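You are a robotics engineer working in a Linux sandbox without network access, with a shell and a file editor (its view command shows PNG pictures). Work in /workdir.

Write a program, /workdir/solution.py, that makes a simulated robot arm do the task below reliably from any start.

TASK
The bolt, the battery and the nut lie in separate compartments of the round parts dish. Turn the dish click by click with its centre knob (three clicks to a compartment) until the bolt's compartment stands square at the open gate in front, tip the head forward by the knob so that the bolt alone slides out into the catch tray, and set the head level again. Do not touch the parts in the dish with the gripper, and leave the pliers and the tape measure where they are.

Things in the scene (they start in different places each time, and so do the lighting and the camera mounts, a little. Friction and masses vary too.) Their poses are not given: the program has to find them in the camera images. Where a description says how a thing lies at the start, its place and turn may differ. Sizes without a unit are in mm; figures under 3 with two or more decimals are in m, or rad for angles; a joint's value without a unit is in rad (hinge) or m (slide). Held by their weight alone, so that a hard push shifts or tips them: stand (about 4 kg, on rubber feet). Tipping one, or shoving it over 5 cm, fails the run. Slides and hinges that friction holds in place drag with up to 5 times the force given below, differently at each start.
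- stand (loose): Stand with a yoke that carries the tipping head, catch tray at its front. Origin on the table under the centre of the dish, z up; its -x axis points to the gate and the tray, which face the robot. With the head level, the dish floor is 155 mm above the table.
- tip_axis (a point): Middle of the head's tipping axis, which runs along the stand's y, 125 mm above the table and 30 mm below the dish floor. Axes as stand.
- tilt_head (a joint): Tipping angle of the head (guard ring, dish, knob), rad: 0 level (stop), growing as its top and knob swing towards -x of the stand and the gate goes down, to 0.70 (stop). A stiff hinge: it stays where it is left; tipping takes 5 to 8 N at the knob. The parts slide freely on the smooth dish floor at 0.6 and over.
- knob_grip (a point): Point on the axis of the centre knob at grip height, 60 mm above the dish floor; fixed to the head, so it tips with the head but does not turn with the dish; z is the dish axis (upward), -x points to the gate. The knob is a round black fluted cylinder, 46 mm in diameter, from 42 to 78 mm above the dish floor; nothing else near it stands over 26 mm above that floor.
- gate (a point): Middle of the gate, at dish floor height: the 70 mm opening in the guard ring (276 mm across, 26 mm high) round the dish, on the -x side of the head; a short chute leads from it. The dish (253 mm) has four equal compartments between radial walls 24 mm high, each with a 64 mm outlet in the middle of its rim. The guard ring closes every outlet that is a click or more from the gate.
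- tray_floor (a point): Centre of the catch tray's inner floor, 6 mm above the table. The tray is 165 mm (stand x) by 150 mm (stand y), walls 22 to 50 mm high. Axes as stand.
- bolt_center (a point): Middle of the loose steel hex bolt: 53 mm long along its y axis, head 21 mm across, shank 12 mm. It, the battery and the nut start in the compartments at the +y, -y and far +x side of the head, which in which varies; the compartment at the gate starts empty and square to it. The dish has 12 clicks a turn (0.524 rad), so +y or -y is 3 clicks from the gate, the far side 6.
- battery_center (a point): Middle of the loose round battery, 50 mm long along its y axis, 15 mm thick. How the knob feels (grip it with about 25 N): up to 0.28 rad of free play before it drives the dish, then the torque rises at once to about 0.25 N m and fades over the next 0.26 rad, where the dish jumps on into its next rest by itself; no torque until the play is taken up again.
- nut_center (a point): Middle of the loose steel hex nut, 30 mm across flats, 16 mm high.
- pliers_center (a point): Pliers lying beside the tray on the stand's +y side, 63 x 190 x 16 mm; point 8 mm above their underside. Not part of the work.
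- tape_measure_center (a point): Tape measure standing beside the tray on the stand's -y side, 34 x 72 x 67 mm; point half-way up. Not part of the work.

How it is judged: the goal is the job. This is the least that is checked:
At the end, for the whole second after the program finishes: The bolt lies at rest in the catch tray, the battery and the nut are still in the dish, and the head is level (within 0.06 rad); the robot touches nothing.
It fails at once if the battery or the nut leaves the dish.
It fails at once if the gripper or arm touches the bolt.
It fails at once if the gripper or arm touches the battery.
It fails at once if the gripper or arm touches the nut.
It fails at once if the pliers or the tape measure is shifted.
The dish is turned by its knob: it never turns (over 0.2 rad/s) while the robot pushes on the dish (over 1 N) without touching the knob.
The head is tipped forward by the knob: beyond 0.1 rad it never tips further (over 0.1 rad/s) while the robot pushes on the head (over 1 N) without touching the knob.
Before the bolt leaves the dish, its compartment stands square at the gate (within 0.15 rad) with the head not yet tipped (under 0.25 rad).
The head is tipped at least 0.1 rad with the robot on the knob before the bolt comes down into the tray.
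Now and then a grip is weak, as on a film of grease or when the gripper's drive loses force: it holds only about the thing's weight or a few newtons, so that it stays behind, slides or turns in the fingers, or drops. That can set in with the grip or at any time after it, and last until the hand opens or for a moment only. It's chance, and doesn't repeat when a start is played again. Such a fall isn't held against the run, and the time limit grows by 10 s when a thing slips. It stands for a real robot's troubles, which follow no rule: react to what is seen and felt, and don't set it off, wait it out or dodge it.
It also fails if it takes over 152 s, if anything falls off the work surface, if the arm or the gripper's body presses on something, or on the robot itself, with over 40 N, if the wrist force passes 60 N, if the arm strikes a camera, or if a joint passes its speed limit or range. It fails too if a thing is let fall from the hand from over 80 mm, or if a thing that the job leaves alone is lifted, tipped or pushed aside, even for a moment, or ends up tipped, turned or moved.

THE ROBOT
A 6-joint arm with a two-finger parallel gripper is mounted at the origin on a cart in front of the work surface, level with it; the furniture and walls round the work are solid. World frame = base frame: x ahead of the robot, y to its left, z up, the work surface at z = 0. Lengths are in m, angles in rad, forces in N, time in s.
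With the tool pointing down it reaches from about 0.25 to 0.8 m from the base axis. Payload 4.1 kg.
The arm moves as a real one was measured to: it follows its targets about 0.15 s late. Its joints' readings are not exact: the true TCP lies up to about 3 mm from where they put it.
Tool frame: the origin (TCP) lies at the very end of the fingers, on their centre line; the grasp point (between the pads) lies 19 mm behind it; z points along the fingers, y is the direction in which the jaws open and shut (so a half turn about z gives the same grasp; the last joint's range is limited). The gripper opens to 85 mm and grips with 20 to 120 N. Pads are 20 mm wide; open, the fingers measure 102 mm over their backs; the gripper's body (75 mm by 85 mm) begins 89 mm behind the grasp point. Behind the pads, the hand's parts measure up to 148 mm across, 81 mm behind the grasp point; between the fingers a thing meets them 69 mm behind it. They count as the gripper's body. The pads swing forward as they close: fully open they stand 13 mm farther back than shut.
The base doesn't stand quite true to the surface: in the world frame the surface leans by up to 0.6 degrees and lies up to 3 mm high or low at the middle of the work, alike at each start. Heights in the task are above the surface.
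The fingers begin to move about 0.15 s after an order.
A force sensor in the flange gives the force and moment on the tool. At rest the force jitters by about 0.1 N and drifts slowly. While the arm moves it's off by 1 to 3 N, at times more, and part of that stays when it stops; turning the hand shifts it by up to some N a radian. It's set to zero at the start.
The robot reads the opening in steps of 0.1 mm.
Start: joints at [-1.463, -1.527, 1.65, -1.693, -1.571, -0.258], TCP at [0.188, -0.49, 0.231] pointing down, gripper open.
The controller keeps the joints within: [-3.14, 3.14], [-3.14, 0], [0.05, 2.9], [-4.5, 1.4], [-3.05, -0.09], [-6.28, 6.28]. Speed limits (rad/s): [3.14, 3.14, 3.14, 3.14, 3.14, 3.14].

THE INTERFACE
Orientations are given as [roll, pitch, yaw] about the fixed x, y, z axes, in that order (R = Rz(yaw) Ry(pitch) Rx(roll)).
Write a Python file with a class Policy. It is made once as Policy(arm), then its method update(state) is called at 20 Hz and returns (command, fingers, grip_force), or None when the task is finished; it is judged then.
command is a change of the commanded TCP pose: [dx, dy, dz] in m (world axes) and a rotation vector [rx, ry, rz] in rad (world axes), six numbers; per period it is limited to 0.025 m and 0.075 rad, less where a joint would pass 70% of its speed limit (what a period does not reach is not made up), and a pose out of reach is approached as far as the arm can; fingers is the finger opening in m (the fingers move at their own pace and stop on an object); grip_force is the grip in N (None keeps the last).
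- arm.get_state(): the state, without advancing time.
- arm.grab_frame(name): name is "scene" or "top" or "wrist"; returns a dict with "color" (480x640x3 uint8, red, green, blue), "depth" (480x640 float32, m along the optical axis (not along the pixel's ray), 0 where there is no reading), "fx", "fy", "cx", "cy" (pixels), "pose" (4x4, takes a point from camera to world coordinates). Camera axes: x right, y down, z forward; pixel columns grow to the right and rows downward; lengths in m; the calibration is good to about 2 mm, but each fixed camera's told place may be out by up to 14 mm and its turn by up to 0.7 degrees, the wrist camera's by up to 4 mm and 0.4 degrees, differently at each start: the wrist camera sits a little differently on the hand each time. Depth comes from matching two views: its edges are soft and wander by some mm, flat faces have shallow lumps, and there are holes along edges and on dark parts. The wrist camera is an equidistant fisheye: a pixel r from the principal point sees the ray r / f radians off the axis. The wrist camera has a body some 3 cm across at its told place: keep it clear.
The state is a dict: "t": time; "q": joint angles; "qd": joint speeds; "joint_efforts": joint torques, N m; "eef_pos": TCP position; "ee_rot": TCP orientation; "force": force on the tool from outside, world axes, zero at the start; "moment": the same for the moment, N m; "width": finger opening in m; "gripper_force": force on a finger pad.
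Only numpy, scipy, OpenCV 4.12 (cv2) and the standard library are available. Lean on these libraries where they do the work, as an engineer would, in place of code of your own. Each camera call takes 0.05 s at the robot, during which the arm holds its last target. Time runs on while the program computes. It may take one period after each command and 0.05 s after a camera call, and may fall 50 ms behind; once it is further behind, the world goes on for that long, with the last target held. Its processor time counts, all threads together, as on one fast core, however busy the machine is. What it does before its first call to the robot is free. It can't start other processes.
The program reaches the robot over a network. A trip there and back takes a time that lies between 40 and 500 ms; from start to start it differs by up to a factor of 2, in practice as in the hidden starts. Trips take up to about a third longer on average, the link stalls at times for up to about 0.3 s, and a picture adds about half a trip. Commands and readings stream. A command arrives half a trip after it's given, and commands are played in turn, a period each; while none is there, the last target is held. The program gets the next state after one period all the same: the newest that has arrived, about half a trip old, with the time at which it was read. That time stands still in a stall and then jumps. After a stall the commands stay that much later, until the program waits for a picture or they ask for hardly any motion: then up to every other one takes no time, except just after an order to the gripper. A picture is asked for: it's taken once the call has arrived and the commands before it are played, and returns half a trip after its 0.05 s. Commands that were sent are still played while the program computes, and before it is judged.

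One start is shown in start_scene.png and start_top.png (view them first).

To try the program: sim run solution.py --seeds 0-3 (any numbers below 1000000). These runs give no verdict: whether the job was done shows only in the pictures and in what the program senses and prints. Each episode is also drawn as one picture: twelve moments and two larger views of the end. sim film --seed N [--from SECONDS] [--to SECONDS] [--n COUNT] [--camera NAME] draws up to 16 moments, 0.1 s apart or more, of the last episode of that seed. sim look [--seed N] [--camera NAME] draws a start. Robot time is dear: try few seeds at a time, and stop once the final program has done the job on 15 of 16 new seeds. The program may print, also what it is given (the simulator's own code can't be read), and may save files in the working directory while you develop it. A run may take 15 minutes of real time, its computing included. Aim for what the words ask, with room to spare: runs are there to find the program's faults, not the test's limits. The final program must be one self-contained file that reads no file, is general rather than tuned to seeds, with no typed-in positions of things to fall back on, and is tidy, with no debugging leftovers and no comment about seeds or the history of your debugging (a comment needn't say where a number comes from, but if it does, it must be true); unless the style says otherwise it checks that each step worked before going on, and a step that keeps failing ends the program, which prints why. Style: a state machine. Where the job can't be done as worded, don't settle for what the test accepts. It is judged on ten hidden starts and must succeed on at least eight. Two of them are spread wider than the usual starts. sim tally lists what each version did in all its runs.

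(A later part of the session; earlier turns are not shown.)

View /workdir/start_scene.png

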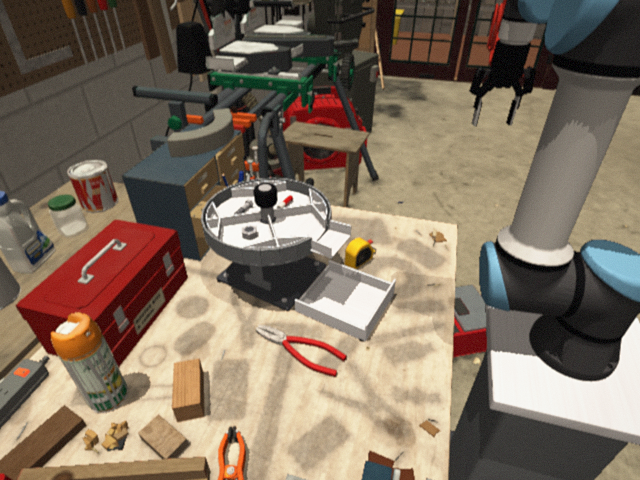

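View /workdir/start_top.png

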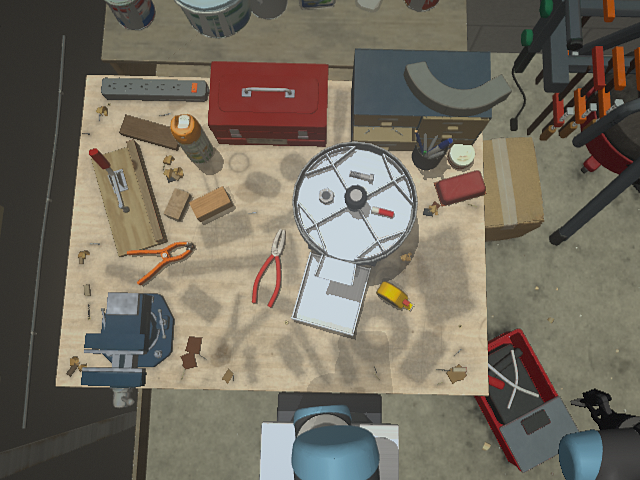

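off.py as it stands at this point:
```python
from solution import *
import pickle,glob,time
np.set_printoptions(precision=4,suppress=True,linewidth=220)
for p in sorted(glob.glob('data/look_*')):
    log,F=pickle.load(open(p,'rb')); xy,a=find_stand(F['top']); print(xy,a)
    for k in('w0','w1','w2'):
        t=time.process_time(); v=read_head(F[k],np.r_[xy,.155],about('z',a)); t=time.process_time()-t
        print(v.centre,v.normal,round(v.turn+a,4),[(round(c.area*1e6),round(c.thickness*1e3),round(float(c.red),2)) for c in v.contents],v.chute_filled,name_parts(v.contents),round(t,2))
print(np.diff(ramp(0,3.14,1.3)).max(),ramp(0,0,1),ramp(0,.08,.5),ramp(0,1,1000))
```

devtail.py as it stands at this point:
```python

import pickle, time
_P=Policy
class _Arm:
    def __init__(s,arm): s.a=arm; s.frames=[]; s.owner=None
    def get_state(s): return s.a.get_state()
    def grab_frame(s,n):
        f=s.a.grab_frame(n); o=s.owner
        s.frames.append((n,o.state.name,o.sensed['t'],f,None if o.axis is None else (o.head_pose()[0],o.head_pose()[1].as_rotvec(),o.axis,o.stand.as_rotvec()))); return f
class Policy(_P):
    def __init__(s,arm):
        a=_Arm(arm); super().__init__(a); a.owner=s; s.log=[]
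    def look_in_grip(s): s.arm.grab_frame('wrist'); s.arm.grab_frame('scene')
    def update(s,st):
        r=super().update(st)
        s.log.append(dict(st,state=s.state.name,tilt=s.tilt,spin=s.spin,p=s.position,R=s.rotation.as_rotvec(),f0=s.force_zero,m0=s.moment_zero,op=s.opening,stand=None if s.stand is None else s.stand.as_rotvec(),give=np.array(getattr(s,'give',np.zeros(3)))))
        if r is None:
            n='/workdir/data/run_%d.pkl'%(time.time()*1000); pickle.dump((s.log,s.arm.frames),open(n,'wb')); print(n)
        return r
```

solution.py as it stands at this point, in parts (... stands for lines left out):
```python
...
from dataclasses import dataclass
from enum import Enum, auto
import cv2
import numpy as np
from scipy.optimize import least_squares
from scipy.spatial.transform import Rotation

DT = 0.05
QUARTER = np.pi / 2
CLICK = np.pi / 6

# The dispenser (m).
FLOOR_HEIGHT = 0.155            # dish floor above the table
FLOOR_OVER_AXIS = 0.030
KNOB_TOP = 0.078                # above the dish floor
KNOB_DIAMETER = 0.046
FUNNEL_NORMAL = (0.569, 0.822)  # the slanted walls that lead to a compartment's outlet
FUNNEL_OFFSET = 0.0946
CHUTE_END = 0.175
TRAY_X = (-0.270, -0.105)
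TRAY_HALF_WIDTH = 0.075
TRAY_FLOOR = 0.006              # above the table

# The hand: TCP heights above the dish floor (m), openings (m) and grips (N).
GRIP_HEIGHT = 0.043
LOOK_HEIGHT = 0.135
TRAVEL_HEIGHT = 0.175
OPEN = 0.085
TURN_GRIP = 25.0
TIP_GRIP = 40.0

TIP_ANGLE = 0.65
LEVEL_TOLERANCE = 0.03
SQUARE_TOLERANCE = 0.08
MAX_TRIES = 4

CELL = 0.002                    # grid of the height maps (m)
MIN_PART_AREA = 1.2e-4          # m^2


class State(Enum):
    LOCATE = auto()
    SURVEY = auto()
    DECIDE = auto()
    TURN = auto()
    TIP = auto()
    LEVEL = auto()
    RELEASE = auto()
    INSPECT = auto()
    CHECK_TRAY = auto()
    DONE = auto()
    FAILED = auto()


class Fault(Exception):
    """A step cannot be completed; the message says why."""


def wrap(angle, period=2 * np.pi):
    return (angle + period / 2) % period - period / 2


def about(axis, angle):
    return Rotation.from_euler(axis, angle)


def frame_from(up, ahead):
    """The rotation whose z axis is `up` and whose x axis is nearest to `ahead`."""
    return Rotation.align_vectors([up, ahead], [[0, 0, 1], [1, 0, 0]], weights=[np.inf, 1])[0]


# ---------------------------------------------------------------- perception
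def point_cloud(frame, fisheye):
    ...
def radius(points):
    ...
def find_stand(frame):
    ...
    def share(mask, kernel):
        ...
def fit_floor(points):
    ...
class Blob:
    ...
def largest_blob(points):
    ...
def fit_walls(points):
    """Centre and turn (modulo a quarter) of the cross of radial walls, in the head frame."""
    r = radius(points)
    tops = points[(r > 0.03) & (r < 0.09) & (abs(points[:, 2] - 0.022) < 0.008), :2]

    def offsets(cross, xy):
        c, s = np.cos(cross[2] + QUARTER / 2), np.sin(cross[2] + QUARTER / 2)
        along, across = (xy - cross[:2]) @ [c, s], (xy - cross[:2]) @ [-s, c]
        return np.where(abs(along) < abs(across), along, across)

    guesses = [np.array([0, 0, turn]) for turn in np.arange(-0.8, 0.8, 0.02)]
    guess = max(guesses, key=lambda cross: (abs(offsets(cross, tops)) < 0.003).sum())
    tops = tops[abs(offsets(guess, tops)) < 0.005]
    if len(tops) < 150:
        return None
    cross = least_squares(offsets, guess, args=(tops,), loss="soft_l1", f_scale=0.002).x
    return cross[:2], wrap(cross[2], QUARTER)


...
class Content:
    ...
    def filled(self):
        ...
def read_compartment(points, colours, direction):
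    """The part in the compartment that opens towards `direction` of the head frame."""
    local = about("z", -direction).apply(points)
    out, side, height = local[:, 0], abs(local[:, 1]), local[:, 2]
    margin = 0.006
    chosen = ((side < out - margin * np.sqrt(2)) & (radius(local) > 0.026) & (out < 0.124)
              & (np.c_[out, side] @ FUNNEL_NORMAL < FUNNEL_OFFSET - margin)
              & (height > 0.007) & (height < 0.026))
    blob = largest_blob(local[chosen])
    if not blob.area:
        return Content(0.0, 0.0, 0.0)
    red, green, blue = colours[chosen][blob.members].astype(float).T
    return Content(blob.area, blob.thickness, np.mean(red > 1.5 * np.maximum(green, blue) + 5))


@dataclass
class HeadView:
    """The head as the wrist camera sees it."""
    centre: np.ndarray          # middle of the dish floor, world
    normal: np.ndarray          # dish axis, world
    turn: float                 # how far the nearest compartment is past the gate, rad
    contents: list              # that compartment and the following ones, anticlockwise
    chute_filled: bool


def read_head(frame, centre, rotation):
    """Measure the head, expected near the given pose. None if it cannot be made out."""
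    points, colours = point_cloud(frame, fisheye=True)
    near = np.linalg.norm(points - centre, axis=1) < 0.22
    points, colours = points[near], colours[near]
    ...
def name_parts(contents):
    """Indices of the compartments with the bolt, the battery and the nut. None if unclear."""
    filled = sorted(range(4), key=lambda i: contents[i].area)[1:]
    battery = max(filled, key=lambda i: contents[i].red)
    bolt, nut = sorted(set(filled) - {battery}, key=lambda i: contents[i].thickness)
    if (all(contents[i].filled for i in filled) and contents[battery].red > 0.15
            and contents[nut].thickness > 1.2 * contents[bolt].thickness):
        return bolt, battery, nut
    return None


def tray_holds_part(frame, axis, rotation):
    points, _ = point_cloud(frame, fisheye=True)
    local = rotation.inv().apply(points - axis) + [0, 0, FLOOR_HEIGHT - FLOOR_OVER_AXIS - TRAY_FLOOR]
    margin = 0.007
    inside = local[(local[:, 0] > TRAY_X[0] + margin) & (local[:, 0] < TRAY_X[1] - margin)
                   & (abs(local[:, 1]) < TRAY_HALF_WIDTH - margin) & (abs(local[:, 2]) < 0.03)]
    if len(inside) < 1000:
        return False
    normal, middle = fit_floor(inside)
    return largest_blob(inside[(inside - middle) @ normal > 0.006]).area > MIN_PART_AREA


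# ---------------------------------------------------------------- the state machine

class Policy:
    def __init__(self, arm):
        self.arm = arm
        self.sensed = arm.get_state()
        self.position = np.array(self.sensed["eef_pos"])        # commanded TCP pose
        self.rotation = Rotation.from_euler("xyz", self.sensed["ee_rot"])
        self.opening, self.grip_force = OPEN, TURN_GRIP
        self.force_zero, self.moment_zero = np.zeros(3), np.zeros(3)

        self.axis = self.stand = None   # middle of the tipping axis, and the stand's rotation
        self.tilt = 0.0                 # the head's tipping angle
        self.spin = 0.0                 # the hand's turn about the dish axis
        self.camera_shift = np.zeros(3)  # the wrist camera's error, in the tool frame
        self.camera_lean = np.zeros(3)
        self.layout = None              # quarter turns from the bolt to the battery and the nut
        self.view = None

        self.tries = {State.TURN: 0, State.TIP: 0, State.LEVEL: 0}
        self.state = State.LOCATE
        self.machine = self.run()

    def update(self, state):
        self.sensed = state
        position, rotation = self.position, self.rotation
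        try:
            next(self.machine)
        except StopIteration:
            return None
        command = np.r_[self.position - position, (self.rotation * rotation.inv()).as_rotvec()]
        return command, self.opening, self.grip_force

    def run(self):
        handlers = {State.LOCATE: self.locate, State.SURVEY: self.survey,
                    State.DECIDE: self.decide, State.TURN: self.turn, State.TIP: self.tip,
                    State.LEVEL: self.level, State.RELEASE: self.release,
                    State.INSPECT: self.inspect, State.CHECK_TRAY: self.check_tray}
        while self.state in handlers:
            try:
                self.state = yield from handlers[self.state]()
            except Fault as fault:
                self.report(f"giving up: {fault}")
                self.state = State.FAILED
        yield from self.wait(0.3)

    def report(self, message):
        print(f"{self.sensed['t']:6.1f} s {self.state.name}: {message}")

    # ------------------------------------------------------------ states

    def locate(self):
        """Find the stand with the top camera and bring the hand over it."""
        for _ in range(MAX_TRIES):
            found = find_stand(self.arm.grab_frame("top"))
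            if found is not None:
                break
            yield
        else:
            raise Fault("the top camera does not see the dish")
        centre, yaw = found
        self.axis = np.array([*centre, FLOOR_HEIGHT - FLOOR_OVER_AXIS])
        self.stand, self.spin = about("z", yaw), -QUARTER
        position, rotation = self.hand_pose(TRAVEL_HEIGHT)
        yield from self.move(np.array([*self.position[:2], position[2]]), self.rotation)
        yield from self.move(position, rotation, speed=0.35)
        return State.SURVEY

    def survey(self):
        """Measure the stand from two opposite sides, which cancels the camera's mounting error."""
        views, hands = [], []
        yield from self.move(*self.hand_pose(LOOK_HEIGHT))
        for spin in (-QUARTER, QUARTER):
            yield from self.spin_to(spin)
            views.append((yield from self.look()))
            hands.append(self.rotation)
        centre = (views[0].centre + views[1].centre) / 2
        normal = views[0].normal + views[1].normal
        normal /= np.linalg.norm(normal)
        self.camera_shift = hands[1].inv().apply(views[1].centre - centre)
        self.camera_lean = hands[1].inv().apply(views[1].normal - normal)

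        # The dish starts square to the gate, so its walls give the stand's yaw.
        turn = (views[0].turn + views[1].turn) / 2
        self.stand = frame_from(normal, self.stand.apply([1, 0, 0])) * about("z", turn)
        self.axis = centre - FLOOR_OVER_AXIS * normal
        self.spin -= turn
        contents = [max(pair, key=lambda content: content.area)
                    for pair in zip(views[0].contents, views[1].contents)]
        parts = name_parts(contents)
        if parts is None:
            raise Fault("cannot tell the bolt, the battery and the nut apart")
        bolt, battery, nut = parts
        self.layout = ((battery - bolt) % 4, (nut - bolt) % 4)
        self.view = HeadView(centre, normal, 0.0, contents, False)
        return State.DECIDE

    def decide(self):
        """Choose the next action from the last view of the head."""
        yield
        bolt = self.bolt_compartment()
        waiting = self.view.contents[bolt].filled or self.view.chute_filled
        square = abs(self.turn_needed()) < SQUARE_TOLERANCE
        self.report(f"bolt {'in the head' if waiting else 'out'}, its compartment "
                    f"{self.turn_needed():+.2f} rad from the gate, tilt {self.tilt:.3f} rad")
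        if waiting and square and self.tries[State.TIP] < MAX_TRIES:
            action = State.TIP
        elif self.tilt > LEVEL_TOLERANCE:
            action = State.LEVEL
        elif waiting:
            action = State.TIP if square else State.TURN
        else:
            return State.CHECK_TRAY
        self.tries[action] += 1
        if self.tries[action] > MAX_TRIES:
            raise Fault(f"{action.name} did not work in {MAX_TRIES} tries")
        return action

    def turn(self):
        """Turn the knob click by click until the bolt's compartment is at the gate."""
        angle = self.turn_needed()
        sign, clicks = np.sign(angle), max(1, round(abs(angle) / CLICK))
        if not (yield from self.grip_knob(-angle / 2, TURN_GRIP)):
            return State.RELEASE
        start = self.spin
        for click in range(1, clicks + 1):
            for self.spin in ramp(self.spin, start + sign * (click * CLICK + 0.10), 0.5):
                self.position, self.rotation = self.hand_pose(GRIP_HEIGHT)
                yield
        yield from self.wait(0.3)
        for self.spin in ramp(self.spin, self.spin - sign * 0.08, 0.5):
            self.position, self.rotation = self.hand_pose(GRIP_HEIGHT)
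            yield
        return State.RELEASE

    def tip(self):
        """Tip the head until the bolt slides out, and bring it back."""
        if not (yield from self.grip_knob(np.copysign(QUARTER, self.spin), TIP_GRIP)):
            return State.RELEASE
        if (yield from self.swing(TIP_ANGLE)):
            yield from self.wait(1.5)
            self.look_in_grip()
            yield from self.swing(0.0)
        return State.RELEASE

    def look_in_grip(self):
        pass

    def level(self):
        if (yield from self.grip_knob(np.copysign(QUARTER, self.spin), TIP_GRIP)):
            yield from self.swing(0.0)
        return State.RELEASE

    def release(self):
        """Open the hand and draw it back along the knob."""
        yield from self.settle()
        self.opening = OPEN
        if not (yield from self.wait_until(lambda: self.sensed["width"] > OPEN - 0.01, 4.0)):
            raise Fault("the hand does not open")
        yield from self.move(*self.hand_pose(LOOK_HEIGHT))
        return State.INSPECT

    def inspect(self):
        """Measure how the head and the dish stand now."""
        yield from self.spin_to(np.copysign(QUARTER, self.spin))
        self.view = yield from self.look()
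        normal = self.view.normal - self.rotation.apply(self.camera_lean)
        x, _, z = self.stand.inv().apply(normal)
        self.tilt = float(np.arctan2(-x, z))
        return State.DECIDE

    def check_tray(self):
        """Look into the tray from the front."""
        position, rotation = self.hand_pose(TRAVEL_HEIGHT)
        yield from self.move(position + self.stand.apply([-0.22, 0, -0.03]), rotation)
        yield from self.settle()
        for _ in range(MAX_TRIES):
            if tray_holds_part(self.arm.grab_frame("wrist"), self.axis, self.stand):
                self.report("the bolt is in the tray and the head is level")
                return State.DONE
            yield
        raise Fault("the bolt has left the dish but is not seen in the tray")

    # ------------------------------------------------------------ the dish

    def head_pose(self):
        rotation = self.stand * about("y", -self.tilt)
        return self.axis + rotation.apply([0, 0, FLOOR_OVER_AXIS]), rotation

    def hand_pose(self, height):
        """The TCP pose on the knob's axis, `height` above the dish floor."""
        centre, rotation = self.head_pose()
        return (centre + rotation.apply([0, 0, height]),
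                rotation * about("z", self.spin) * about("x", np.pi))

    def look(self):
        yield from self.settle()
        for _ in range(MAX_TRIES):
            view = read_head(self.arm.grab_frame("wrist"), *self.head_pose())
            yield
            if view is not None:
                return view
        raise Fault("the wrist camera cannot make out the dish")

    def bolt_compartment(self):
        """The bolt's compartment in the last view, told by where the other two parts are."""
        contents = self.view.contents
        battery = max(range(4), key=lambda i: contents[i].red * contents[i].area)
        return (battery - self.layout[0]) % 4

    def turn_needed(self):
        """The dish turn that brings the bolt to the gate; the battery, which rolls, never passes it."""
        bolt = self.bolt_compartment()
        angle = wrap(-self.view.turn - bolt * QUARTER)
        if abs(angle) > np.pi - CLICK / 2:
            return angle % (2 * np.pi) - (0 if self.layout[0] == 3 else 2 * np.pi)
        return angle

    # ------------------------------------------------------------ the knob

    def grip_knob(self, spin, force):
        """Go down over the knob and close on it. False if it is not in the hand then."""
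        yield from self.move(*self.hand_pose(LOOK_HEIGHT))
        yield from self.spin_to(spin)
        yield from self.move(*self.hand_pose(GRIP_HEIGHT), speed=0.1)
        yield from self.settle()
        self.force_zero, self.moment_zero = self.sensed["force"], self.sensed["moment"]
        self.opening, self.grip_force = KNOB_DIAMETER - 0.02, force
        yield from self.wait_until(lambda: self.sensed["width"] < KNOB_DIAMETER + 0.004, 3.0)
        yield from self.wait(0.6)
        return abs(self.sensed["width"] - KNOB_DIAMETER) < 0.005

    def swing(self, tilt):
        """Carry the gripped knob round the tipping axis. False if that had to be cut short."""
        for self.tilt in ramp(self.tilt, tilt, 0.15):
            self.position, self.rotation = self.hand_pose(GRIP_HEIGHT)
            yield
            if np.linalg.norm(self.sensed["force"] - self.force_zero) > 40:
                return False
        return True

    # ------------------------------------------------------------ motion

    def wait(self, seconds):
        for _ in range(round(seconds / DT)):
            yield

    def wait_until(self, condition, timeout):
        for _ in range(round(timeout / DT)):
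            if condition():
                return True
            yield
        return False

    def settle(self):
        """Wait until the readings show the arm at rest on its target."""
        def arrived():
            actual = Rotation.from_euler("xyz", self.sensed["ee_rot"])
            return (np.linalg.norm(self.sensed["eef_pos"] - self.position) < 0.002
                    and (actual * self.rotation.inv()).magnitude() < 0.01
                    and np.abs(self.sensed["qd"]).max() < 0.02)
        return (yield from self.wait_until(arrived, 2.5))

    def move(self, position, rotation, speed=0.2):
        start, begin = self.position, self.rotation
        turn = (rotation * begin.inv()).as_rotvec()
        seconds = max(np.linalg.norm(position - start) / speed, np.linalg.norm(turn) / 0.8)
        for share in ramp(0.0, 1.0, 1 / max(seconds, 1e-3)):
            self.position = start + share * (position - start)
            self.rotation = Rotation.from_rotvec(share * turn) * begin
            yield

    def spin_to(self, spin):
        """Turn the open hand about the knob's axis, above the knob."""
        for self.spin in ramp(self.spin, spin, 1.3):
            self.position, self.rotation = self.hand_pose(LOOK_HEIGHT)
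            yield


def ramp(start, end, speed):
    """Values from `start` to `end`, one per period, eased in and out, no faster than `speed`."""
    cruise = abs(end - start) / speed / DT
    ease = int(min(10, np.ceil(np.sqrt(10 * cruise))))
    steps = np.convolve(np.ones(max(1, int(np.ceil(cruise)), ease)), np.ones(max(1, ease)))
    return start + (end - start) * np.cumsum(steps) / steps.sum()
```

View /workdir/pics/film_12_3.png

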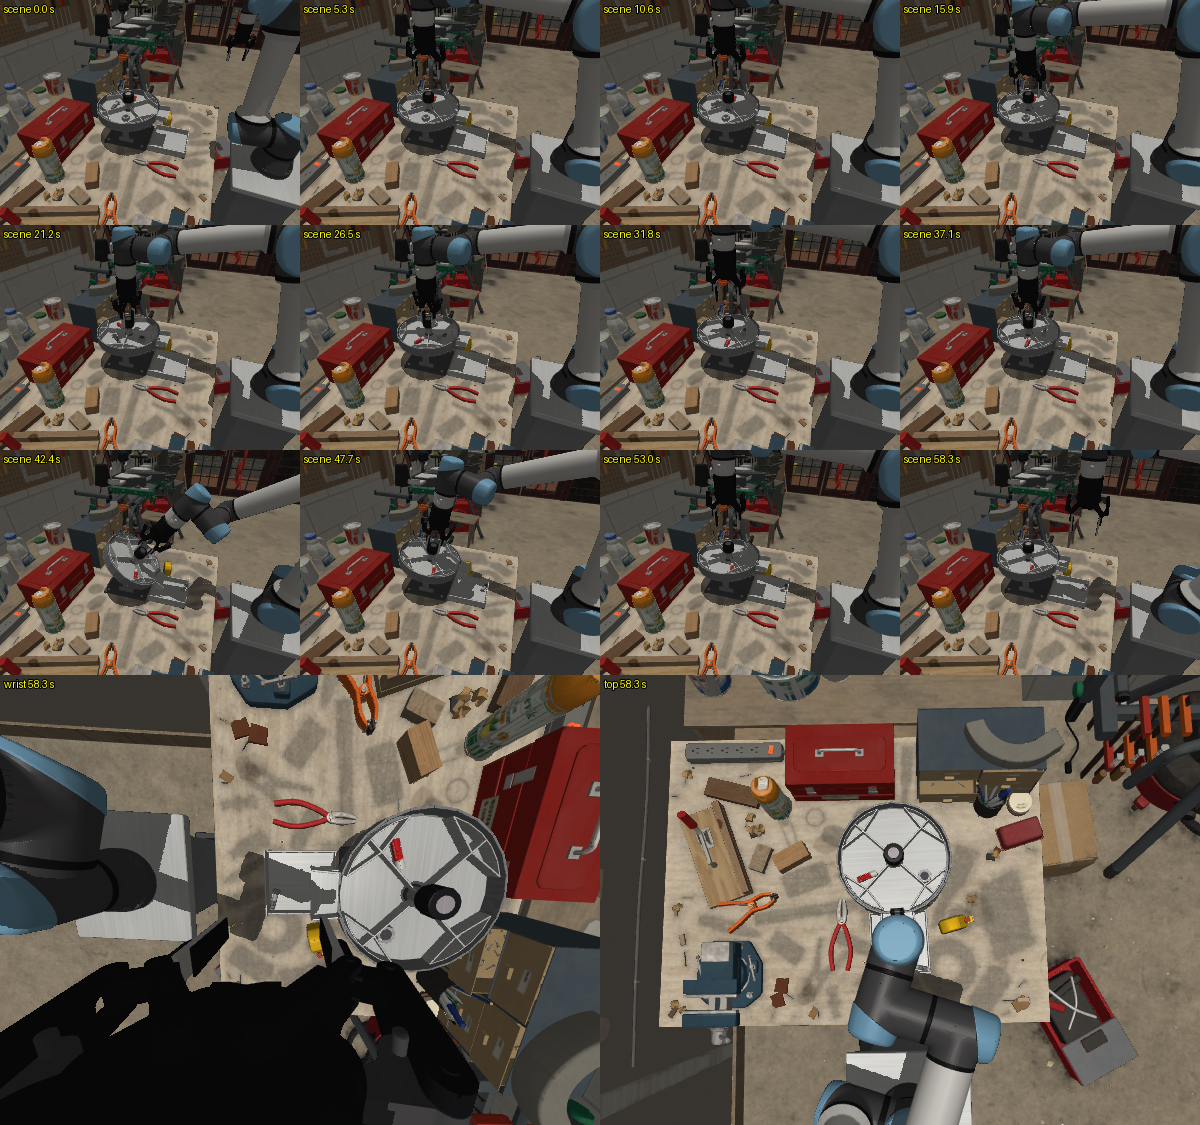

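```bash
cd /workdir; cat > an.py <<'E'
from solution import *
import pickle,sys
np.set_printoptions(precision=4,suppress=True,linewidth=220)
ims=[]
for p in sys.argv[1:]:
    log,fr=pickle.load(open(p,'rb'))
    for n,s,t,f,h in fr:
        if n=='top' or s=='CHECK_TRAY': continue
        if s=='TIP': ims.append(f['color'][...,::-1])
        if n!='wrist': continue
        R=Rotation.from_rotvec(h[1]); P,_=point_cloud(f,True); L=R.inv().apply(P-h[0]); m=(radius(L)<.11)&(abs(L[:,2])<.03)
        nn,mid=fit_floor(L[m]); z=mid@nn/nn[2]; w=fit_walls(L-[0,0,z]); v=read_head(f,h[0],R)
        print(s,round(t,1),'n',nn,'z',round(z*1e3,2),'walls',w and (w[0]*1e3,round(w[1],4)), v and (R.inv().apply(v.centre-h[0])*1e3,[(round(c.area*1e6),round(c.thickness*1e3),round(float(c.red),2)) for c in v.contents],v.chute_filled))
    print()
cv2.imwrite('a.png',np.vstack([np.hstack(ims[i:i+2]) for i in range(0,len(ims),2)]))
E
python3 an.py data/run_1799220570686.pkl data/run_1799220587380.pkl
```

View /workdir/a.png

```text
SURVEY 4.9 n [-0.0177 -0.0008  0.9998] z 6.35 walls (array([-10.0821,   1.78  ]), np.float64(-0.0372)) (array([-14.5876,   1.7458,   6.1112]), [(0, 0, 0.0), (744, 16, 0.0), (940, 31, 0.0), (808, 18, 0.63)], False)
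SURVEY 9.1 n [-0.004   0.0028  1.    ] z 6.37 walls (array([-8.4706, -0.3132]), np.float64(0.1034)) (array([-15.8005,   0.3785,   6.3101]), [(0, 0, 0.0), (736, 17, 0.0), (908, 32, 0.0), (764, 17, 0.64)], False)
INSPECT 24.3 n [-0.0069 -0.0017  1.    ] z 0.05 walls (array([0., 0.]), np.float64(0.0)) (array([0.6679, 0.6222, 0.0575]), [(796, 18, 0.0), (872, 31, 0.0), (760, 17, 0.61), (0, 0, 0.0)], False)
TIP 34.9 n [0.0198 0.0045 0.9998] z -0.41 walls (array([-0.,  0.]), np.float64(0.0)) (array([-1.1142,  1.1783, -0.4074]), [(0, 0, 0.0), (716, 26, 0.0), (528, 14, 0.56), (60, 8, 0.0)], False)
INSPECT 43.7 n [-0.0066 -0.0014  1.    ] z 0.04 walls (array([0.8585, 0.7412]), np.float64(0.005)) (array([1.0007, 1.0156, 0.044 ]), [(0, 0, 0.0), (688, 26, 0.0), (524, 14, 0.53), (0, 0, 0.0)], False)

SURVEY 5.3 n [-0.0147  0.0028  0.9999] z 4.63 walls (array([-1.1717,  6.7884]), np.float64(0.0063)) (array([-0.4298,  8.8957,  4.6027]), [(0, 0, 0.0), (736, 16, 0.67), (752, 17, 0.0), (964, 32, 0.0)], False)
SURVEY 10.0 n [-0.0062  0.0071  1.    ] z 4.64 walls (array([ 0.2555, -2.62  ]), np.float64(0.7072)) (array([-3.6215, 10.7374,  4.5426]), [(48, 8, 0.0), (900, 20, 0.57), (816, 17, 0.0), (900, 32, 0.0)], False)
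INSPECT 31.4 n [0.0045 0.0021 1.    ] z 0.04 walls (array([-0.,  0.]), np.float64(0.0)) (array([-1.8192,  1.2493,  0.0403]), [(668, 16, 0.0), (932, 31, 0.0), (0, 0, 0.0), (748, 16, 0.6)], False)
TIP 42.3 n [0.0213 0.0074 0.9997] z -0.39 walls (array([1.4203, 1.7095]), np.float64(0.0277)) (array([-2.4997,  1.0277, -0.3446]), [(0, 0, 0.0), (784, 26, 0.0), (0, 0, 0.0), (760, 18, 0.63)], False)
INSPECT 52.1 n [0.0018 0.0021 1.    ] z 0.03 walls (array([-0.,  0.]), np.float64(0.0)) (array([-1.3275,  0.9301,  0.0237]), [(0, 0, 0.0), (704, 26, 0.0), (0, 0, 0.0), (700, 17, 0.65)], False)
```

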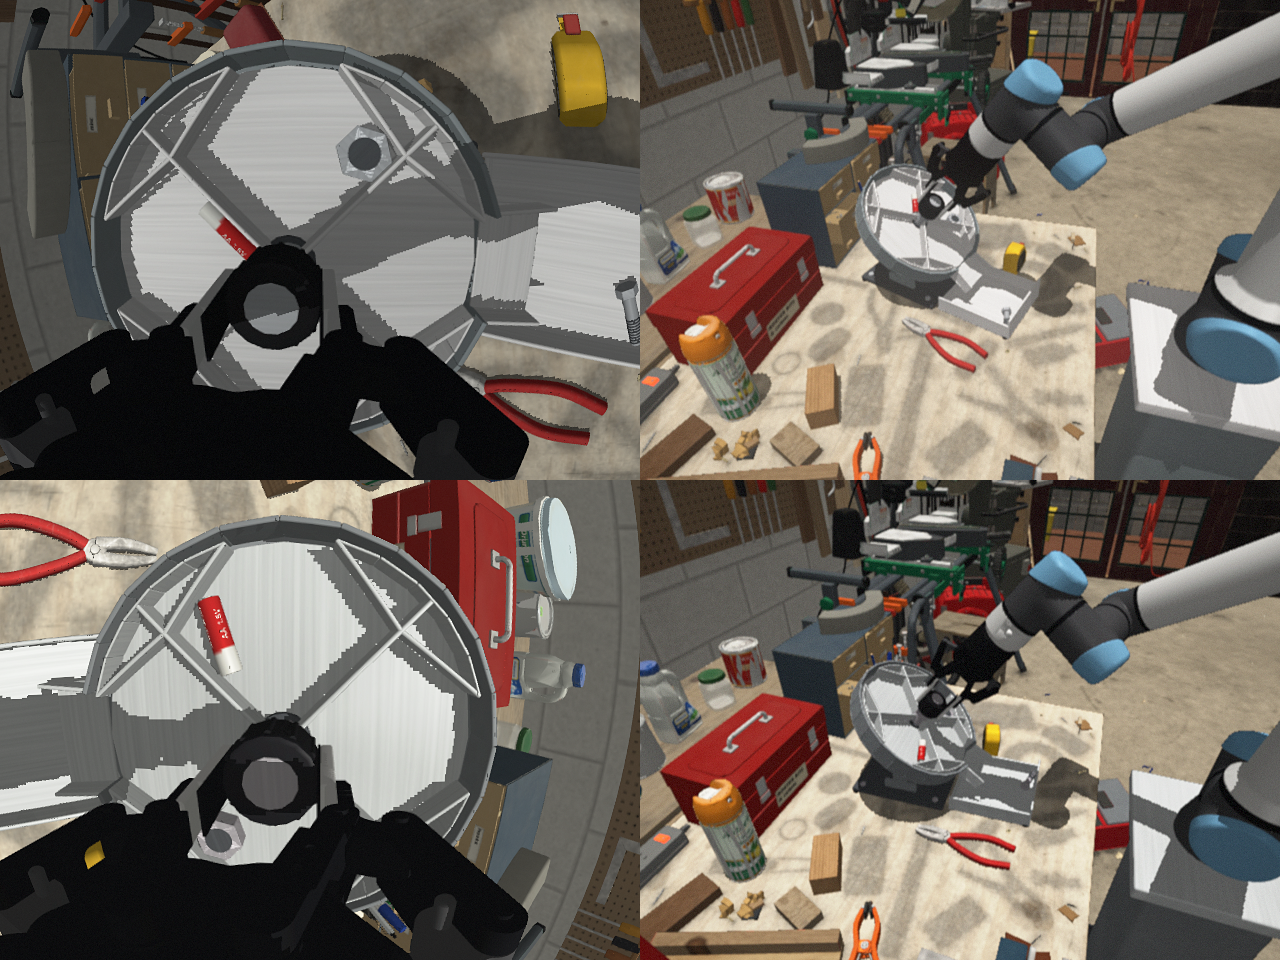

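```bash
cd /workdir; python3 - <<'E'
s=open('solution.py').read()
def rep(a,b):
    global s
    assert s.count(a)==1,a
    s=s.replace(a,b)
rep('''    cross = least_squares(offsets, guess, args=(tops,), loss="soft_l1", f_scale=0.002).x
''','''    cross = guess + least_squares(lambda change: offsets(guess + change, tops), np.zeros(3),
                                  loss="soft_l1", f_scale=0.002).x
''')
rep('''TRAVEL_HEIGHT = 0.175
OPEN = 0.085
TURN_GRIP = 25.0
TIP_GRIP = 40.0

TIP_ANGLE = 0.65
LEVEL_TOLERANCE = 0.03
SQUARE_TOLERANCE = 0.08
MAX_TRIES = 4
''','''TRAVEL_HEIGHT = 0.155
OPEN = 0.085
TURN_GRIP = 25.0
TIP_GRIP = 35.0
MAX_LOAD = 45.0                 # N on the hand at which a move on the knob is cut short

# Turning and tipping (rad, rad/s, N m).
TURN_SPEED = 0.5
PLAY_ALLOWANCE = 0.10           # extra turn that trips each click whatever the free play
CLICK_TORQUE = 0.12             # least swing of the torque that counts as a click
SQUARE_TOLERANCE = 0.08
TIP_SPEED = 0.15
TIP_ANGLE = 0.66
MAX_LAG = 0.07                  # the head further behind the hand than this has slipped
LEVEL_TOLERANCE = 0.03

MAX_TRIES = 5
''')
rep('''    TURN = auto()
''','''    GRIP = auto()
    TURN = auto()
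''')
rep('''    CHECK_TRAY = auto()
''','''    CHECK_TRAY = auto()
    ABORT = auto()
''')
rep('''    chute_filled: bool
''','''    chute_filled: bool

    def merge(self, other):
        """Fill in what another view shows better; knob and fingers hide a part of each."""
        self.contents = [max(pair, key=lambda content: content.area)
                         for pair in zip(self.contents, other.contents)]
        self.chute_filled = self.chute_filled or other.chute_filled
''')
rep('''contents[battery].red > 0.15''','''contents[battery].red > MIN_RED''')
rep('''MIN_PART_AREA = 1.2e-4          # m^2
''','''MIN_PART_AREA = 1.2e-4          # m^2
MIN_RED = 0.15                  # share of red pixels that marks the battery
''')
rep('''def frame_from(up''','''def ramp(start, end, speed):
    """Values from `start` to `end`, one per period, eased in and out, no faster than `speed`."""
    cruise = max(1, int(np.ceil(abs(end - start) / speed / DT)))
    ease = min(10, int(np.ceil(np.sqrt(10 * cruise))))
    steps = np.convolve(np.ones(max(cruise, ease)), np.ones(ease))
    return start + (end - start) * np.cumsum(steps) / steps.sum()


def limited(vector, length):
    return vector * min(1.0, length / max(np.linalg.norm(vector), 1e-12))


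def frame_from(up''')
rep('''def tray_holds_part(frame, axis, rotation):
    points, _ = point_cloud(frame, fisheye=True)
    local = rotation.inv().apply(points - axis) + [0, 0, FLOOR_HEIGHT - FLOOR_OVER_AXIS - TRAY_FLOOR]
''','''def tray_holds_part(frame, axis, rotation):
    """Whether the wrist camera sees something lying on the tray's floor."""
    points, _ = point_cloud(frame, fisheye=True)
    local = rotation.inv().apply(points - axis) + [0, 0, AXIS_HEIGHT - TRAY_FLOOR]
''')
rep('''FLOOR_OVER_AXIS = 0.030
''','''AXIS_HEIGHT = 0.125             # tipping axis above the table
FLOOR_OVER_AXIS = FLOOR_HEIGHT - AXIS_HEIGHT
''')
s=s[:s.index('class Policy:')]+'''class Policy:
    def __init__(self, arm):
        self.arm = arm
        self.sensed = arm.get_state()
        self.position, self.rotation = self.sensed_pose()   # where the TCP is to go
        self.sent = self.sensed_pose()                      # the sum of the commands so far
        self.opening, self.grip_force = OPEN, TURN_GRIP
        self.force_zero = np.zeros(3)
        self.grip_width = None

        self.axis = self.stand = None       # middle of the tipping axis, the stand's rotation
        self.tilt = 0.0                     # tipping angle of the head, and of the hand with it
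        self.spin = 0.0                     # the hand's turn about the dish axis
        self.camera_shift = np.zeros(3)     # the wrist camera's errors, in the tool frame
        self.camera_lean = np.zeros(3)
        self.to_battery = self.to_nut = None    # compartments on from the bolt's
        self.view = None

        self.action = None                  # the state that follows GRIP
        self.tries = {State.TURN: 0, State.TIP: 0, State.LEVEL: 0}
        self.state = State.LOCATE
        self.machine = self.run()

    def update(self, state):
        self.sensed = state
        try:
            next(self.machine)
        except StopIteration:
            return None
        position, rotation = self.sent
        step = limited(self.position - position, 0.024)
        turn = limited((self.rotation * rotation.inv()).as_rotvec(), 0.072)
        self.sent = position + step, Rotation.from_rotvec(turn) * rotation
        return np.r_[step, turn], self.opening, self.grip_force

    def run(self):
        handlers = {State.LOCATE: self.locate, State.SURVEY: self.survey,
                    State.DECIDE: self.decide, State.GRIP: self.grip, State.TURN: self.turn,
                    State.TIP: self.tip, State.LEVEL: self.level, State.RELEASE: self.release,
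                    State.INSPECT: self.inspect, State.CHECK_TRAY: self.check_tray,
                    State.ABORT: self.abort}
        while self.state in handlers:
            try:
                self.state = yield from handlers[self.state]()
            except Fault as fault:
                self.report(f"giving up: {fault}")
                self.state = State.ABORT

    def report(self, message):
        print(f"{self.sensed['t']:6.1f} s {self.state.name}: {message}")

    # ------------------------------------------------------------ states

    def locate(self):
        """Find the stand with the top camera and bring the hand over it."""
        centre, yaw = yield from self.observe("top", find_stand,
                                              "the top camera does not see the dish")
        self.axis = np.array([*centre, AXIS_HEIGHT])
        self.stand, self.spin = about("z", yaw), -QUARTER
        position, rotation = self.hand_pose(TRAVEL_HEIGHT)
        yield from self.move(np.array([*self.position[:2], position[2]]), self.rotation)
        yield from self.move(position, rotation, speed=0.35)
        return State.SURVEY

    def survey(self):
        """Measure the stand from two opposite sides, which cancels the camera's mounting error."""
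        first = yield from self.look_from(-QUARTER)
        second = yield from self.look_from(QUARTER)
        centre = (first.centre + second.centre) / 2
        normal = (first.normal + second.normal) / np.linalg.norm(first.normal + second.normal)
        # The measured and the nominal height are each a few mm uncertain: take their mean.
        centre[2] = (centre[2] + FLOOR_HEIGHT) / 2
        self.camera_shift = self.rotation.inv().apply(second.centre - centre)
        self.camera_lean = self.rotation.inv().apply(second.normal - normal)

        # The dish starts square to the gate, so its walls give the stand's yaw.
        turn = (first.turn + second.turn) / 2
        self.stand = frame_from(normal, self.stand.apply([1, 0, 0])) * about("z", turn)
        self.axis = centre - FLOOR_OVER_AXIS * normal
        self.spin -= turn

        self.view = second
        self.view.merge(first)
        self.view.turn = 0.0
        parts = name_parts(self.view.contents)
        if parts is None:
            raise Fault("cannot tell the bolt, the battery and the nut apart")
        bolt, battery, nut = parts
        self.to_battery, self.to_nut = (battery - bolt) % 4, (nut - bolt) % 4
        return State.DECIDE

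    def decide(self):
        """Choose the next action from the last view of the head."""
        yield
        waiting = self.view.contents[self.bolt_compartment()].filled or self.view.chute_filled
        square = abs(self.turn_needed()) < SQUARE_TOLERANCE
        self.report(f"bolt {'in the head' if waiting else 'out'}, its compartment "
                    f"{self.turn_needed():+.2f} rad from the gate, tilt {self.tilt:.3f} rad")
        if waiting and square and self.tries[State.TIP] < MAX_TRIES:
            self.action = State.TIP
        elif self.tilt > LEVEL_TOLERANCE:
            self.action = State.LEVEL
        elif waiting:
            self.action = State.TIP if square else State.TURN
        else:
            return State.CHECK_TRAY
        self.tries[self.action] += 1
        if self.tries[self.action] > MAX_TRIES:
            raise Fault(f"{self.action.name} did not work in {MAX_TRIES} tries")
        return State.GRIP

    def grip(self):
        """Go down over the knob and close on it; for tipping the jaws push along the swing."""
        turning = self.action is State.TURN
        yield from self.spin_to(-self.turn_needed() / 2 if turning
                                else np.copysign(QUARTER, self.spin))
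        yield from self.move(*self.hand_pose(GRIP_HEIGHT), speed=0.1)
        yield from self.arrive()
        self.force_zero = np.array(self.sensed["force"])
        self.opening, self.grip_force = KNOB_DIAMETER - 0.02, TURN_GRIP if turning else TIP_GRIP
        yield from self.wait_until(lambda: self.sensed["width"] < KNOB_DIAMETER + 0.004, 3.0)
        yield from self.wait(0.5)
        self.grip_width = self.sensed["width"]
        if abs(self.grip_width - KNOB_DIAMETER) > 0.006:
            self.report("the knob is not between the fingers")
            return State.RELEASE
        return self.action

    def turn(self):
        """Turn the knob click by click until the bolt's compartment is at the gate."""
        angle, start = self.turn_needed(), self.spin
        sign, clicks = np.sign(angle), max(1, round(abs(angle) / CLICK))
        for click in range(1, clicks + 1):
            if not (yield from self.click_to(start + sign * (click * CLICK + PLAY_ALLOWANCE))):
                self.report(f"click {click} of {clicks} was not felt")
                return State.RELEASE
        # Back into the free play, so that the dish rests in its notch.
        yield from self.carry(spin=self.spin - 0.8 * sign * PLAY_ALLOWANCE)
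        return State.RELEASE

    def tip(self):
        """Tip the head until the bolt has slid out."""
        target = TIP_ANGLE
        for _ in range(2):
            if not (yield from self.carry(tilt=target)):
                return State.RELEASE
            yield from self.wait(1.0)
            view = yield from self.look_in_grip()
            if view is None:
                return State.RELEASE
            if not (view.contents[0].filled or view.chute_filled):
                break
            self.report(f"the bolt has not slid out at {self.tilt_of(view):.2f} rad")
            target += TIP_ANGLE + 0.02 - self.tilt_of(view)
        return State.LEVEL

    def level(self):
        """Bring the head back to its stop, making up for what the grip gives."""
        if (yield from self.carry(tilt=0.0)):
            view = yield from self.look_in_grip()
            if view is not None and self.tilt_of(view) > LEVEL_TOLERANCE / 2:
                yield from self.carry(tilt=-self.tilt_of(view))
        return State.RELEASE

    def release(self):
        """Open the hand and draw it back along the knob."""
        yield from self.settle()
        if not (yield from self.open_hand()):
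            raise Fault("the hand does not open")
        yield from self.move(*self.hand_pose(LOOK_HEIGHT))
        return State.INSPECT

    def inspect(self):
        """Measure how the head and the dish stand now; from both sides if a part is missing."""
        self.view = yield from self.look_from(np.copysign(QUARTER, self.spin))
        self.tilt = self.tilt_of(self.view)
        moved = self.view.centre - self.rotation.apply(self.camera_shift) - self.head_pose()[0]
        if np.hypot(*moved[:2]) > 0.002:
            self.axis[:2] += moved[:2]
        if sum(content.filled for content in self.view.contents) < 3:
            self.view.merge((yield from self.look_from(-self.spin)))
        bolt = self.bolt_compartment()
        battery, nut = (self.view.contents[(bolt + i) % 4] for i in (self.to_battery, self.to_nut))
        if battery.red < MIN_RED or not nut.filled:
            raise Fault("the battery and the nut are not both seen in their compartments")
        return State.DECIDE

    def check_tray(self):
        """Put the wrist camera over the tray and look for the bolt."""
        position, rotation = self.hand_pose(TRAVEL_HEIGHT)
        over_tray = self.stand.apply([-0.21, 0, 0]) - rotation.apply([0.06, 0, 0])
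        yield from self.move(position + over_tray, rotation)
        yield from self.arrive()
        yield from self.observe("wrist", lambda frame: tray_holds_part(frame, self.axis, self.stand),
                                "the bolt has left the dish but is not seen in the tray")
        self.report("the bolt is in the tray and the head is level")
        return State.DONE

    def abort(self):
        """Leave the hand open and at rest."""
        yield from self.open_hand()
        yield from self.settle()
        return State.FAILED

    # ------------------------------------------------------------ the dish

    def head_pose(self):
        rotation = self.stand * about("y", -self.tilt)
        return self.axis + rotation.apply([0, 0, FLOOR_OVER_AXIS]), rotation

    def hand_pose(self, height):
        """The TCP pose on the knob's axis, `height` above the dish floor."""
        centre, rotation = self.head_pose()
        return (centre + rotation.apply([0, 0, height]),
                rotation * about("z", self.spin) * about("x", np.pi))

    def tilt_of(self, view):
        """The head's tipping angle in a view taken at the hand's present pose."""
        x, _, z = self.stand.inv().apply(view.normal - self.rotation.apply(self.camera_lean))
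        return float(np.arctan2(-x, z))

    def bolt_compartment(self):
        """The bolt's compartment in the last view, counted from the battery's."""
        redness = [content.red * content.area for content in self.view.contents]
        return (int(np.argmax(redness)) - self.to_battery) % 4

    def turn_needed(self):
        """The turn of the dish that brings the bolt to the gate."""
        angle = wrap(-self.view.turn - self.bolt_compartment() * QUARTER)
        if abs(angle) > np.pi - CLICK / 2:
            # Half a turn: go the way that keeps the battery, which rolls, off the open gate.
            return angle % (2 * np.pi) - (0 if self.to_battery == 3 else 2 * np.pi)
        return angle

    # ------------------------------------------------------------ looking

    def observe(self, camera, read, complaint):
        """Take pictures until `read` finds something in one."""
        for _ in range(MAX_TRIES):
            found = read(self.arm.grab_frame(camera))
            yield
            if found:
                return found
        raise Fault(complaint)

    def look_from(self, spin):
        yield from self.spin_to(spin)
        yield from self.arrive()
        return (yield from self.observe("wrist", lambda frame: read_head(frame, *self.head_pose()),
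                                        "the wrist camera cannot make out the dish"))

    def look_in_grip(self):
        """A view of the head with the knob in hand. None unless it is seen to have come along."""
        yield from self.settle()
        view = read_head(self.arm.grab_frame("wrist"), *self.head_pose())
        yield
        if view is None or abs(self.tilt_of(view) - self.tilt) > MAX_LAG:
            self.report("the head is not seen to follow the hand")
            return None
        return view

    # ------------------------------------------------------------ moving the knob

    def carry(self, tilt=None, spin=None):
        """Take the gripped knob to a tilt or a spin. False if grip or load cut that short."""
        if tilt is None:
            path = [(self.tilt, angle) for angle in ramp(self.spin, spin, TURN_SPEED)]
        else:
            path = [(angle, self.spin) for angle in ramp(self.tilt, tilt, TIP_SPEED)]
        for self.tilt, self.spin in path:
            self.position, self.rotation = self.hand_pose(GRIP_HEIGHT)
            yield
            if abs(self.sensed["width"] - self.grip_width) > 0.003:
                self.report("the knob has shifted in the fingers")
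                return False
            if np.linalg.norm(self.sensed["force"] - self.force_zero) > MAX_LOAD:
                self.report("the load on the hand is too high")
                return False
        return True

    def click_to(self, spin):
        """Turn the knob on to `spin`. True if the torque rose and fell as in a click."""
        axis, torques = self.head_pose()[1].apply([0, 0, 1]), []

        def feeling(motion):
            while True:
                torques.append(np.sign(self.spin - spin or 1) * 0 + axis @ self.sensed["moment"])
                try:
                    next(motion)
                except StopIteration as end:
                    return end.value
                yield

        if not (yield from feeling(self.carry(spin=spin))):
            return False
        yield from feeling(self.settle())
        return np.ptp(torques) > CLICK_TORQUE

    def open_hand(self):
        self.opening = OPEN
        return (yield from self.wait_until(lambda: self.sensed["width"] > OPEN - 0.01, 4.0))

    # ------------------------------------------------------------ moving the arm

    def sensed_pose(self):
        return np.array(self.sensed["eef_pos"]), Rotation.from_euler("xyz", self.sensed["ee_rot"])

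    def wait(self, seconds):
        for _ in range(round(seconds / DT)):
            yield

    def wait_until(self, condition, timeout):
        for _ in range(round(timeout / DT)):
            if condition():
                return True
            yield
        return False

    def settle(self):
        """Wait until the readings show the arm on its target. False if they never do."""
        def on_target():
            position, rotation = self.sensed_pose()
            return (np.linalg.norm(position - self.position) < 0.002
                    and (rotation * self.rotation.inv()).magnitude() < 0.01
                    and np.abs(self.sensed["qd"]).max() < 0.05)
        return (yield from self.wait_until(on_target, 3.0))

    def arrive(self):
        """Settle in free space, making up for any motion that the controller has dropped."""
        for _ in range(2):
            if (yield from self.settle()):
                return
            self.sent = self.sensed_pose()
        raise Fault("the arm does not reach its target")

    def move(self, position, rotation, speed=0.2):
        start, begin = self.position, self.rotation
        turn = (rotation * begin.inv()).as_rotvec()
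        seconds = max(np.linalg.norm(position - start) / speed, np.linalg.norm(turn) / 0.8, DT)
        for share in ramp(0.0, 1.0, 1 / seconds):
            self.position = start + share * (position - start)
            self.rotation = Rotation.from_rotvec(share * turn) * begin
            yield

    def spin_to(self, spin):
        """Bring the open hand above the knob and turn it about the knob's axis."""
        yield from self.move(*self.hand_pose(LOOK_HEIGHT))
        for self.spin in ramp(self.spin, spin, 1.3):
            self.position, self.rotation = self.hand_pose(LOOK_HEIGHT)
            yield
'''
a=s.index('        axis, torques = self.head_pose()'); b=s.index('    def open_hand')
s=s[:a]+'''        self.moments.clear()
        if not (yield from self.carry(spin=spin)):
            return False
        yield from self.settle()
        return np.ptp(np.array(self.moments) @ self.stand.apply([0, 0, 1])) > CLICK_TORQUE

'''+s[b:]
rep('''        self.grip_width = None
''','''        self.grip_width = None
        self.moments = []                   # readings since the last click was begun
''')
rep('''        self.sensed = state
''','''        self.sensed = state
        self.moments.append(state["moment"])
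''')
open('solution.py','w').write(s)
E
python3 off.py; sed -i '/look_in_grip/d; s/f0=s.force_zero,m0=s.moment_zero/f0=s.force_zero,m0=np.zeros(3)/' devtail.py; cat solution.py devtail.py > dev.py; sim run dev.py --seeds 4-7
```

```text
[ 0.6375 -0.0725] -0.2944127728829953
[ 0.6244 -0.0665  0.1611] [-0.0171  0.0048  0.9998] -0.2798 [(0, 0, 0.0), (760, 17, 0.0), (940, 32, 0.0), (824, 20, 0.62)] False (1, 3, 2) 0.36
[ 0.6241 -0.068   0.1612] [-0.0097  0.0112  0.9999] -0.2792 [(0, 0, 0.0), (856, 18, 0.0), (980, 34, 0.0), (744, 16, 0.66)] False (1, 3, 2) 0.32
[ 0.6223 -0.0678  0.1613] [-0.0027  0.0034  1.    ] -0.2776 [(0, 0, 0.0), (692, 17, 0.0), (908, 30, 0.0), (748, 16, 0.64)] False (1, 3, 2) 0.29
[ 0.6275 -0.0425] -0.29915625328577
[ 0.6148 -0.0379  0.1561] [-0.0091  0.0035  1.    ] -0.2402 [(0, 0, 0.0), (788, 17, 0.0), (852, 18, 0.62), (988, 32, 0.0)] False (1, 2, 3) 0.32
[ 0.6158 -0.0405  0.156 ] [-0.0108  0.0029  0.9999] -0.241 [(0, 0, 0.0), (872, 17, 0.0), (752, 16, 0.65), (976, 32, 0.0)] False (1, 2, 3) 0.3
[ 0.6134 -0.0416  0.156 ] [-0.0117  0.0052  0.9999] -0.243 [(0, 0, 0.0), (808, 17, 0.0), (724, 16, 0.63), (928, 32, 0.0)] False (1, 2, 3) 0.32
[0.6225 0.0175] 0.07994586196338627
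[0.6213 0.0263 0.1596] [-0.0151  0.0015  0.9999] 0.0602 [(0, 0, 0.0), (780, 16, 0.64), (756, 17, 0.0), (956, 31, 0.0)] False (2, 1, 3) 0.27
[0.619  0.0258 0.1595] [-0.013   0.0085  0.9999] 0.0607 [(0, 0, 0.0), (808, 16, 0.62), (824, 17, 0.0), (968, 32, 0.0)] False (2, 1, 3) 0.3
[0.6183 0.028  0.1596] [-0.0065  0.0068  1.    ] 0.0604 [(0, 0, 0.0), (868, 16, 0.56), (840, 20, 0.0), (924, 32, 0.0)] False (2, 1, 3) 0.29
[0.6375 0.1475] 0.27121366076146686
[0.6429 0.1287 0.1585] [-0.0134  0.0012  0.9999] 0.2825 [(0, 0, 0.0), (896, 32, 0.0), (840, 20, 0.61), (752, 16, 0.0)] False (3, 2, 1) 0.32
[0.6416 0.1235 0.1586] [-0.0145  0.0056  0.9999] 0.279 [(0, 0, 0.0), (964, 34, 0.0), (788, 16, 0.62), (760, 16, 0.0)] False (3, 2, 1) 0.33
[0.6359 0.1248 0.1586] [-0.01    0.0063  0.9999] 0.2802 [(0, 0, 0.0), (1052, 32, 0.0), (564, 16, 0.52), (732, 16, 0.0)] False (3, 2, 1) 0.29
0.06408163265306177 [0. 0. 0. 0. 0. 0. 0.] [0.0016 0.0049 0.0098 0.0163 0.0245 0.0343 0.0457 0.0555 0.0637 0.0702 0.0751 0.0784 0.08  ] [0.0625 0.1875 0.375  0.625  0.8125 0.9375 1.    ]
seed 4: ran (58.18 s)
  peaks (forces smoothed over 0.04 s; joint_speed as a share of its limit): {'wrist_N': 19.92, 'joint_speed': 0.41}
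  printed:
      10.3 s DECIDE: bolt in the head, its compartment +1.57 rad from the gate, tilt 0.000 rad
      28.6 s DECIDE: bolt in the head, its compartment -0.00 rad from the gate, tilt -0.000 rad
      53.5 s DECIDE: bolt out, its compartment -0.00 rad from the gate, tilt 0.005 rad
      56.4 s CHECK_TRAY: the bolt is in the tray and the head is level
    /workdir/data/run_1799220992165.pkl
seed 5: ran (57.68 s, 0.16 s of it while the program computed)
  peaks (forces smoothed over 0.04 s; joint_speed as a share of its limit): {'wrist_N': 19.69, 'joint_speed': 0.41}
  printed:
      10.8 s DECIDE: bolt in the head, its compartment -1.57 rad from the gate, tilt 0.000 rad
      28.0 s DECIDE: bolt in the head, its compartment -0.00 rad from the gate, tilt -0.000 rad
      53.0 s DECIDE: bolt out, its compartment -0.00 rad from the gate, tilt 0.006 rad
      55.9 s CHECK_TRAY: the bolt is in the tray and the head is level
    /workdir/data/run_1799220997359.pkl
seed 6: ran (59.41 s, 0.11 s of it while the program computed)
  peaks (forces smoothed over 0.04 s; joint_speed as a share of its limit): {'wrist_N': 6.61, 'joint_speed': 0.41}
  printed:
      11.0 s DECIDE: bolt in the head, its compartment -1.57 rad from the gate, tilt 0.000 rad
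      28.8 s DECIDE: bolt in the head, its compartment -0.00 rad from the gate, tilt 0.000 rad
      54.5 s DECIDE: bolt out, its compartment -0.00 rad from the gate, tilt 0.004 rad
      57.6 s CHECK_TRAY: the bolt is in the tray and the head is level
    /workdir/data/run_1799220997824.pkl
seed 7: ran (67.98 s)
  peaks (forces smoothed over 0.04 s; joint_speed as a share of its limit): {'wrist_N': 13.47, 'joint_speed': 0.41}
  printed:
      10.5 s DECIDE: bolt in the head, its compartment +3.14 rad from the gate, tilt 0.000 rad
      35.3 s DECIDE: bolt in the head, its compartment -0.00 rad from the gate, tilt -0.001 rad
      60.2 s DECIDE: bolt out, its compartment -0.00 rad from the gate, tilt 0.005 rad
      66.2 s CHECK_TRAY: giving up: the bolt has left the dish but is not seen in the tray
    /workdir/data/run_1799221015179.pkl
seed 4 drawn, picture: /workdir/pics/film_16_4.png
seed 5 drawn, picture: /workdir/pics/film_16_5.png
seed 6 drawn, picture: /workdir/pics/film_16_6.png
seed 7 drawn, picture: /workdir/pics/film_16_7.png
4 run
```

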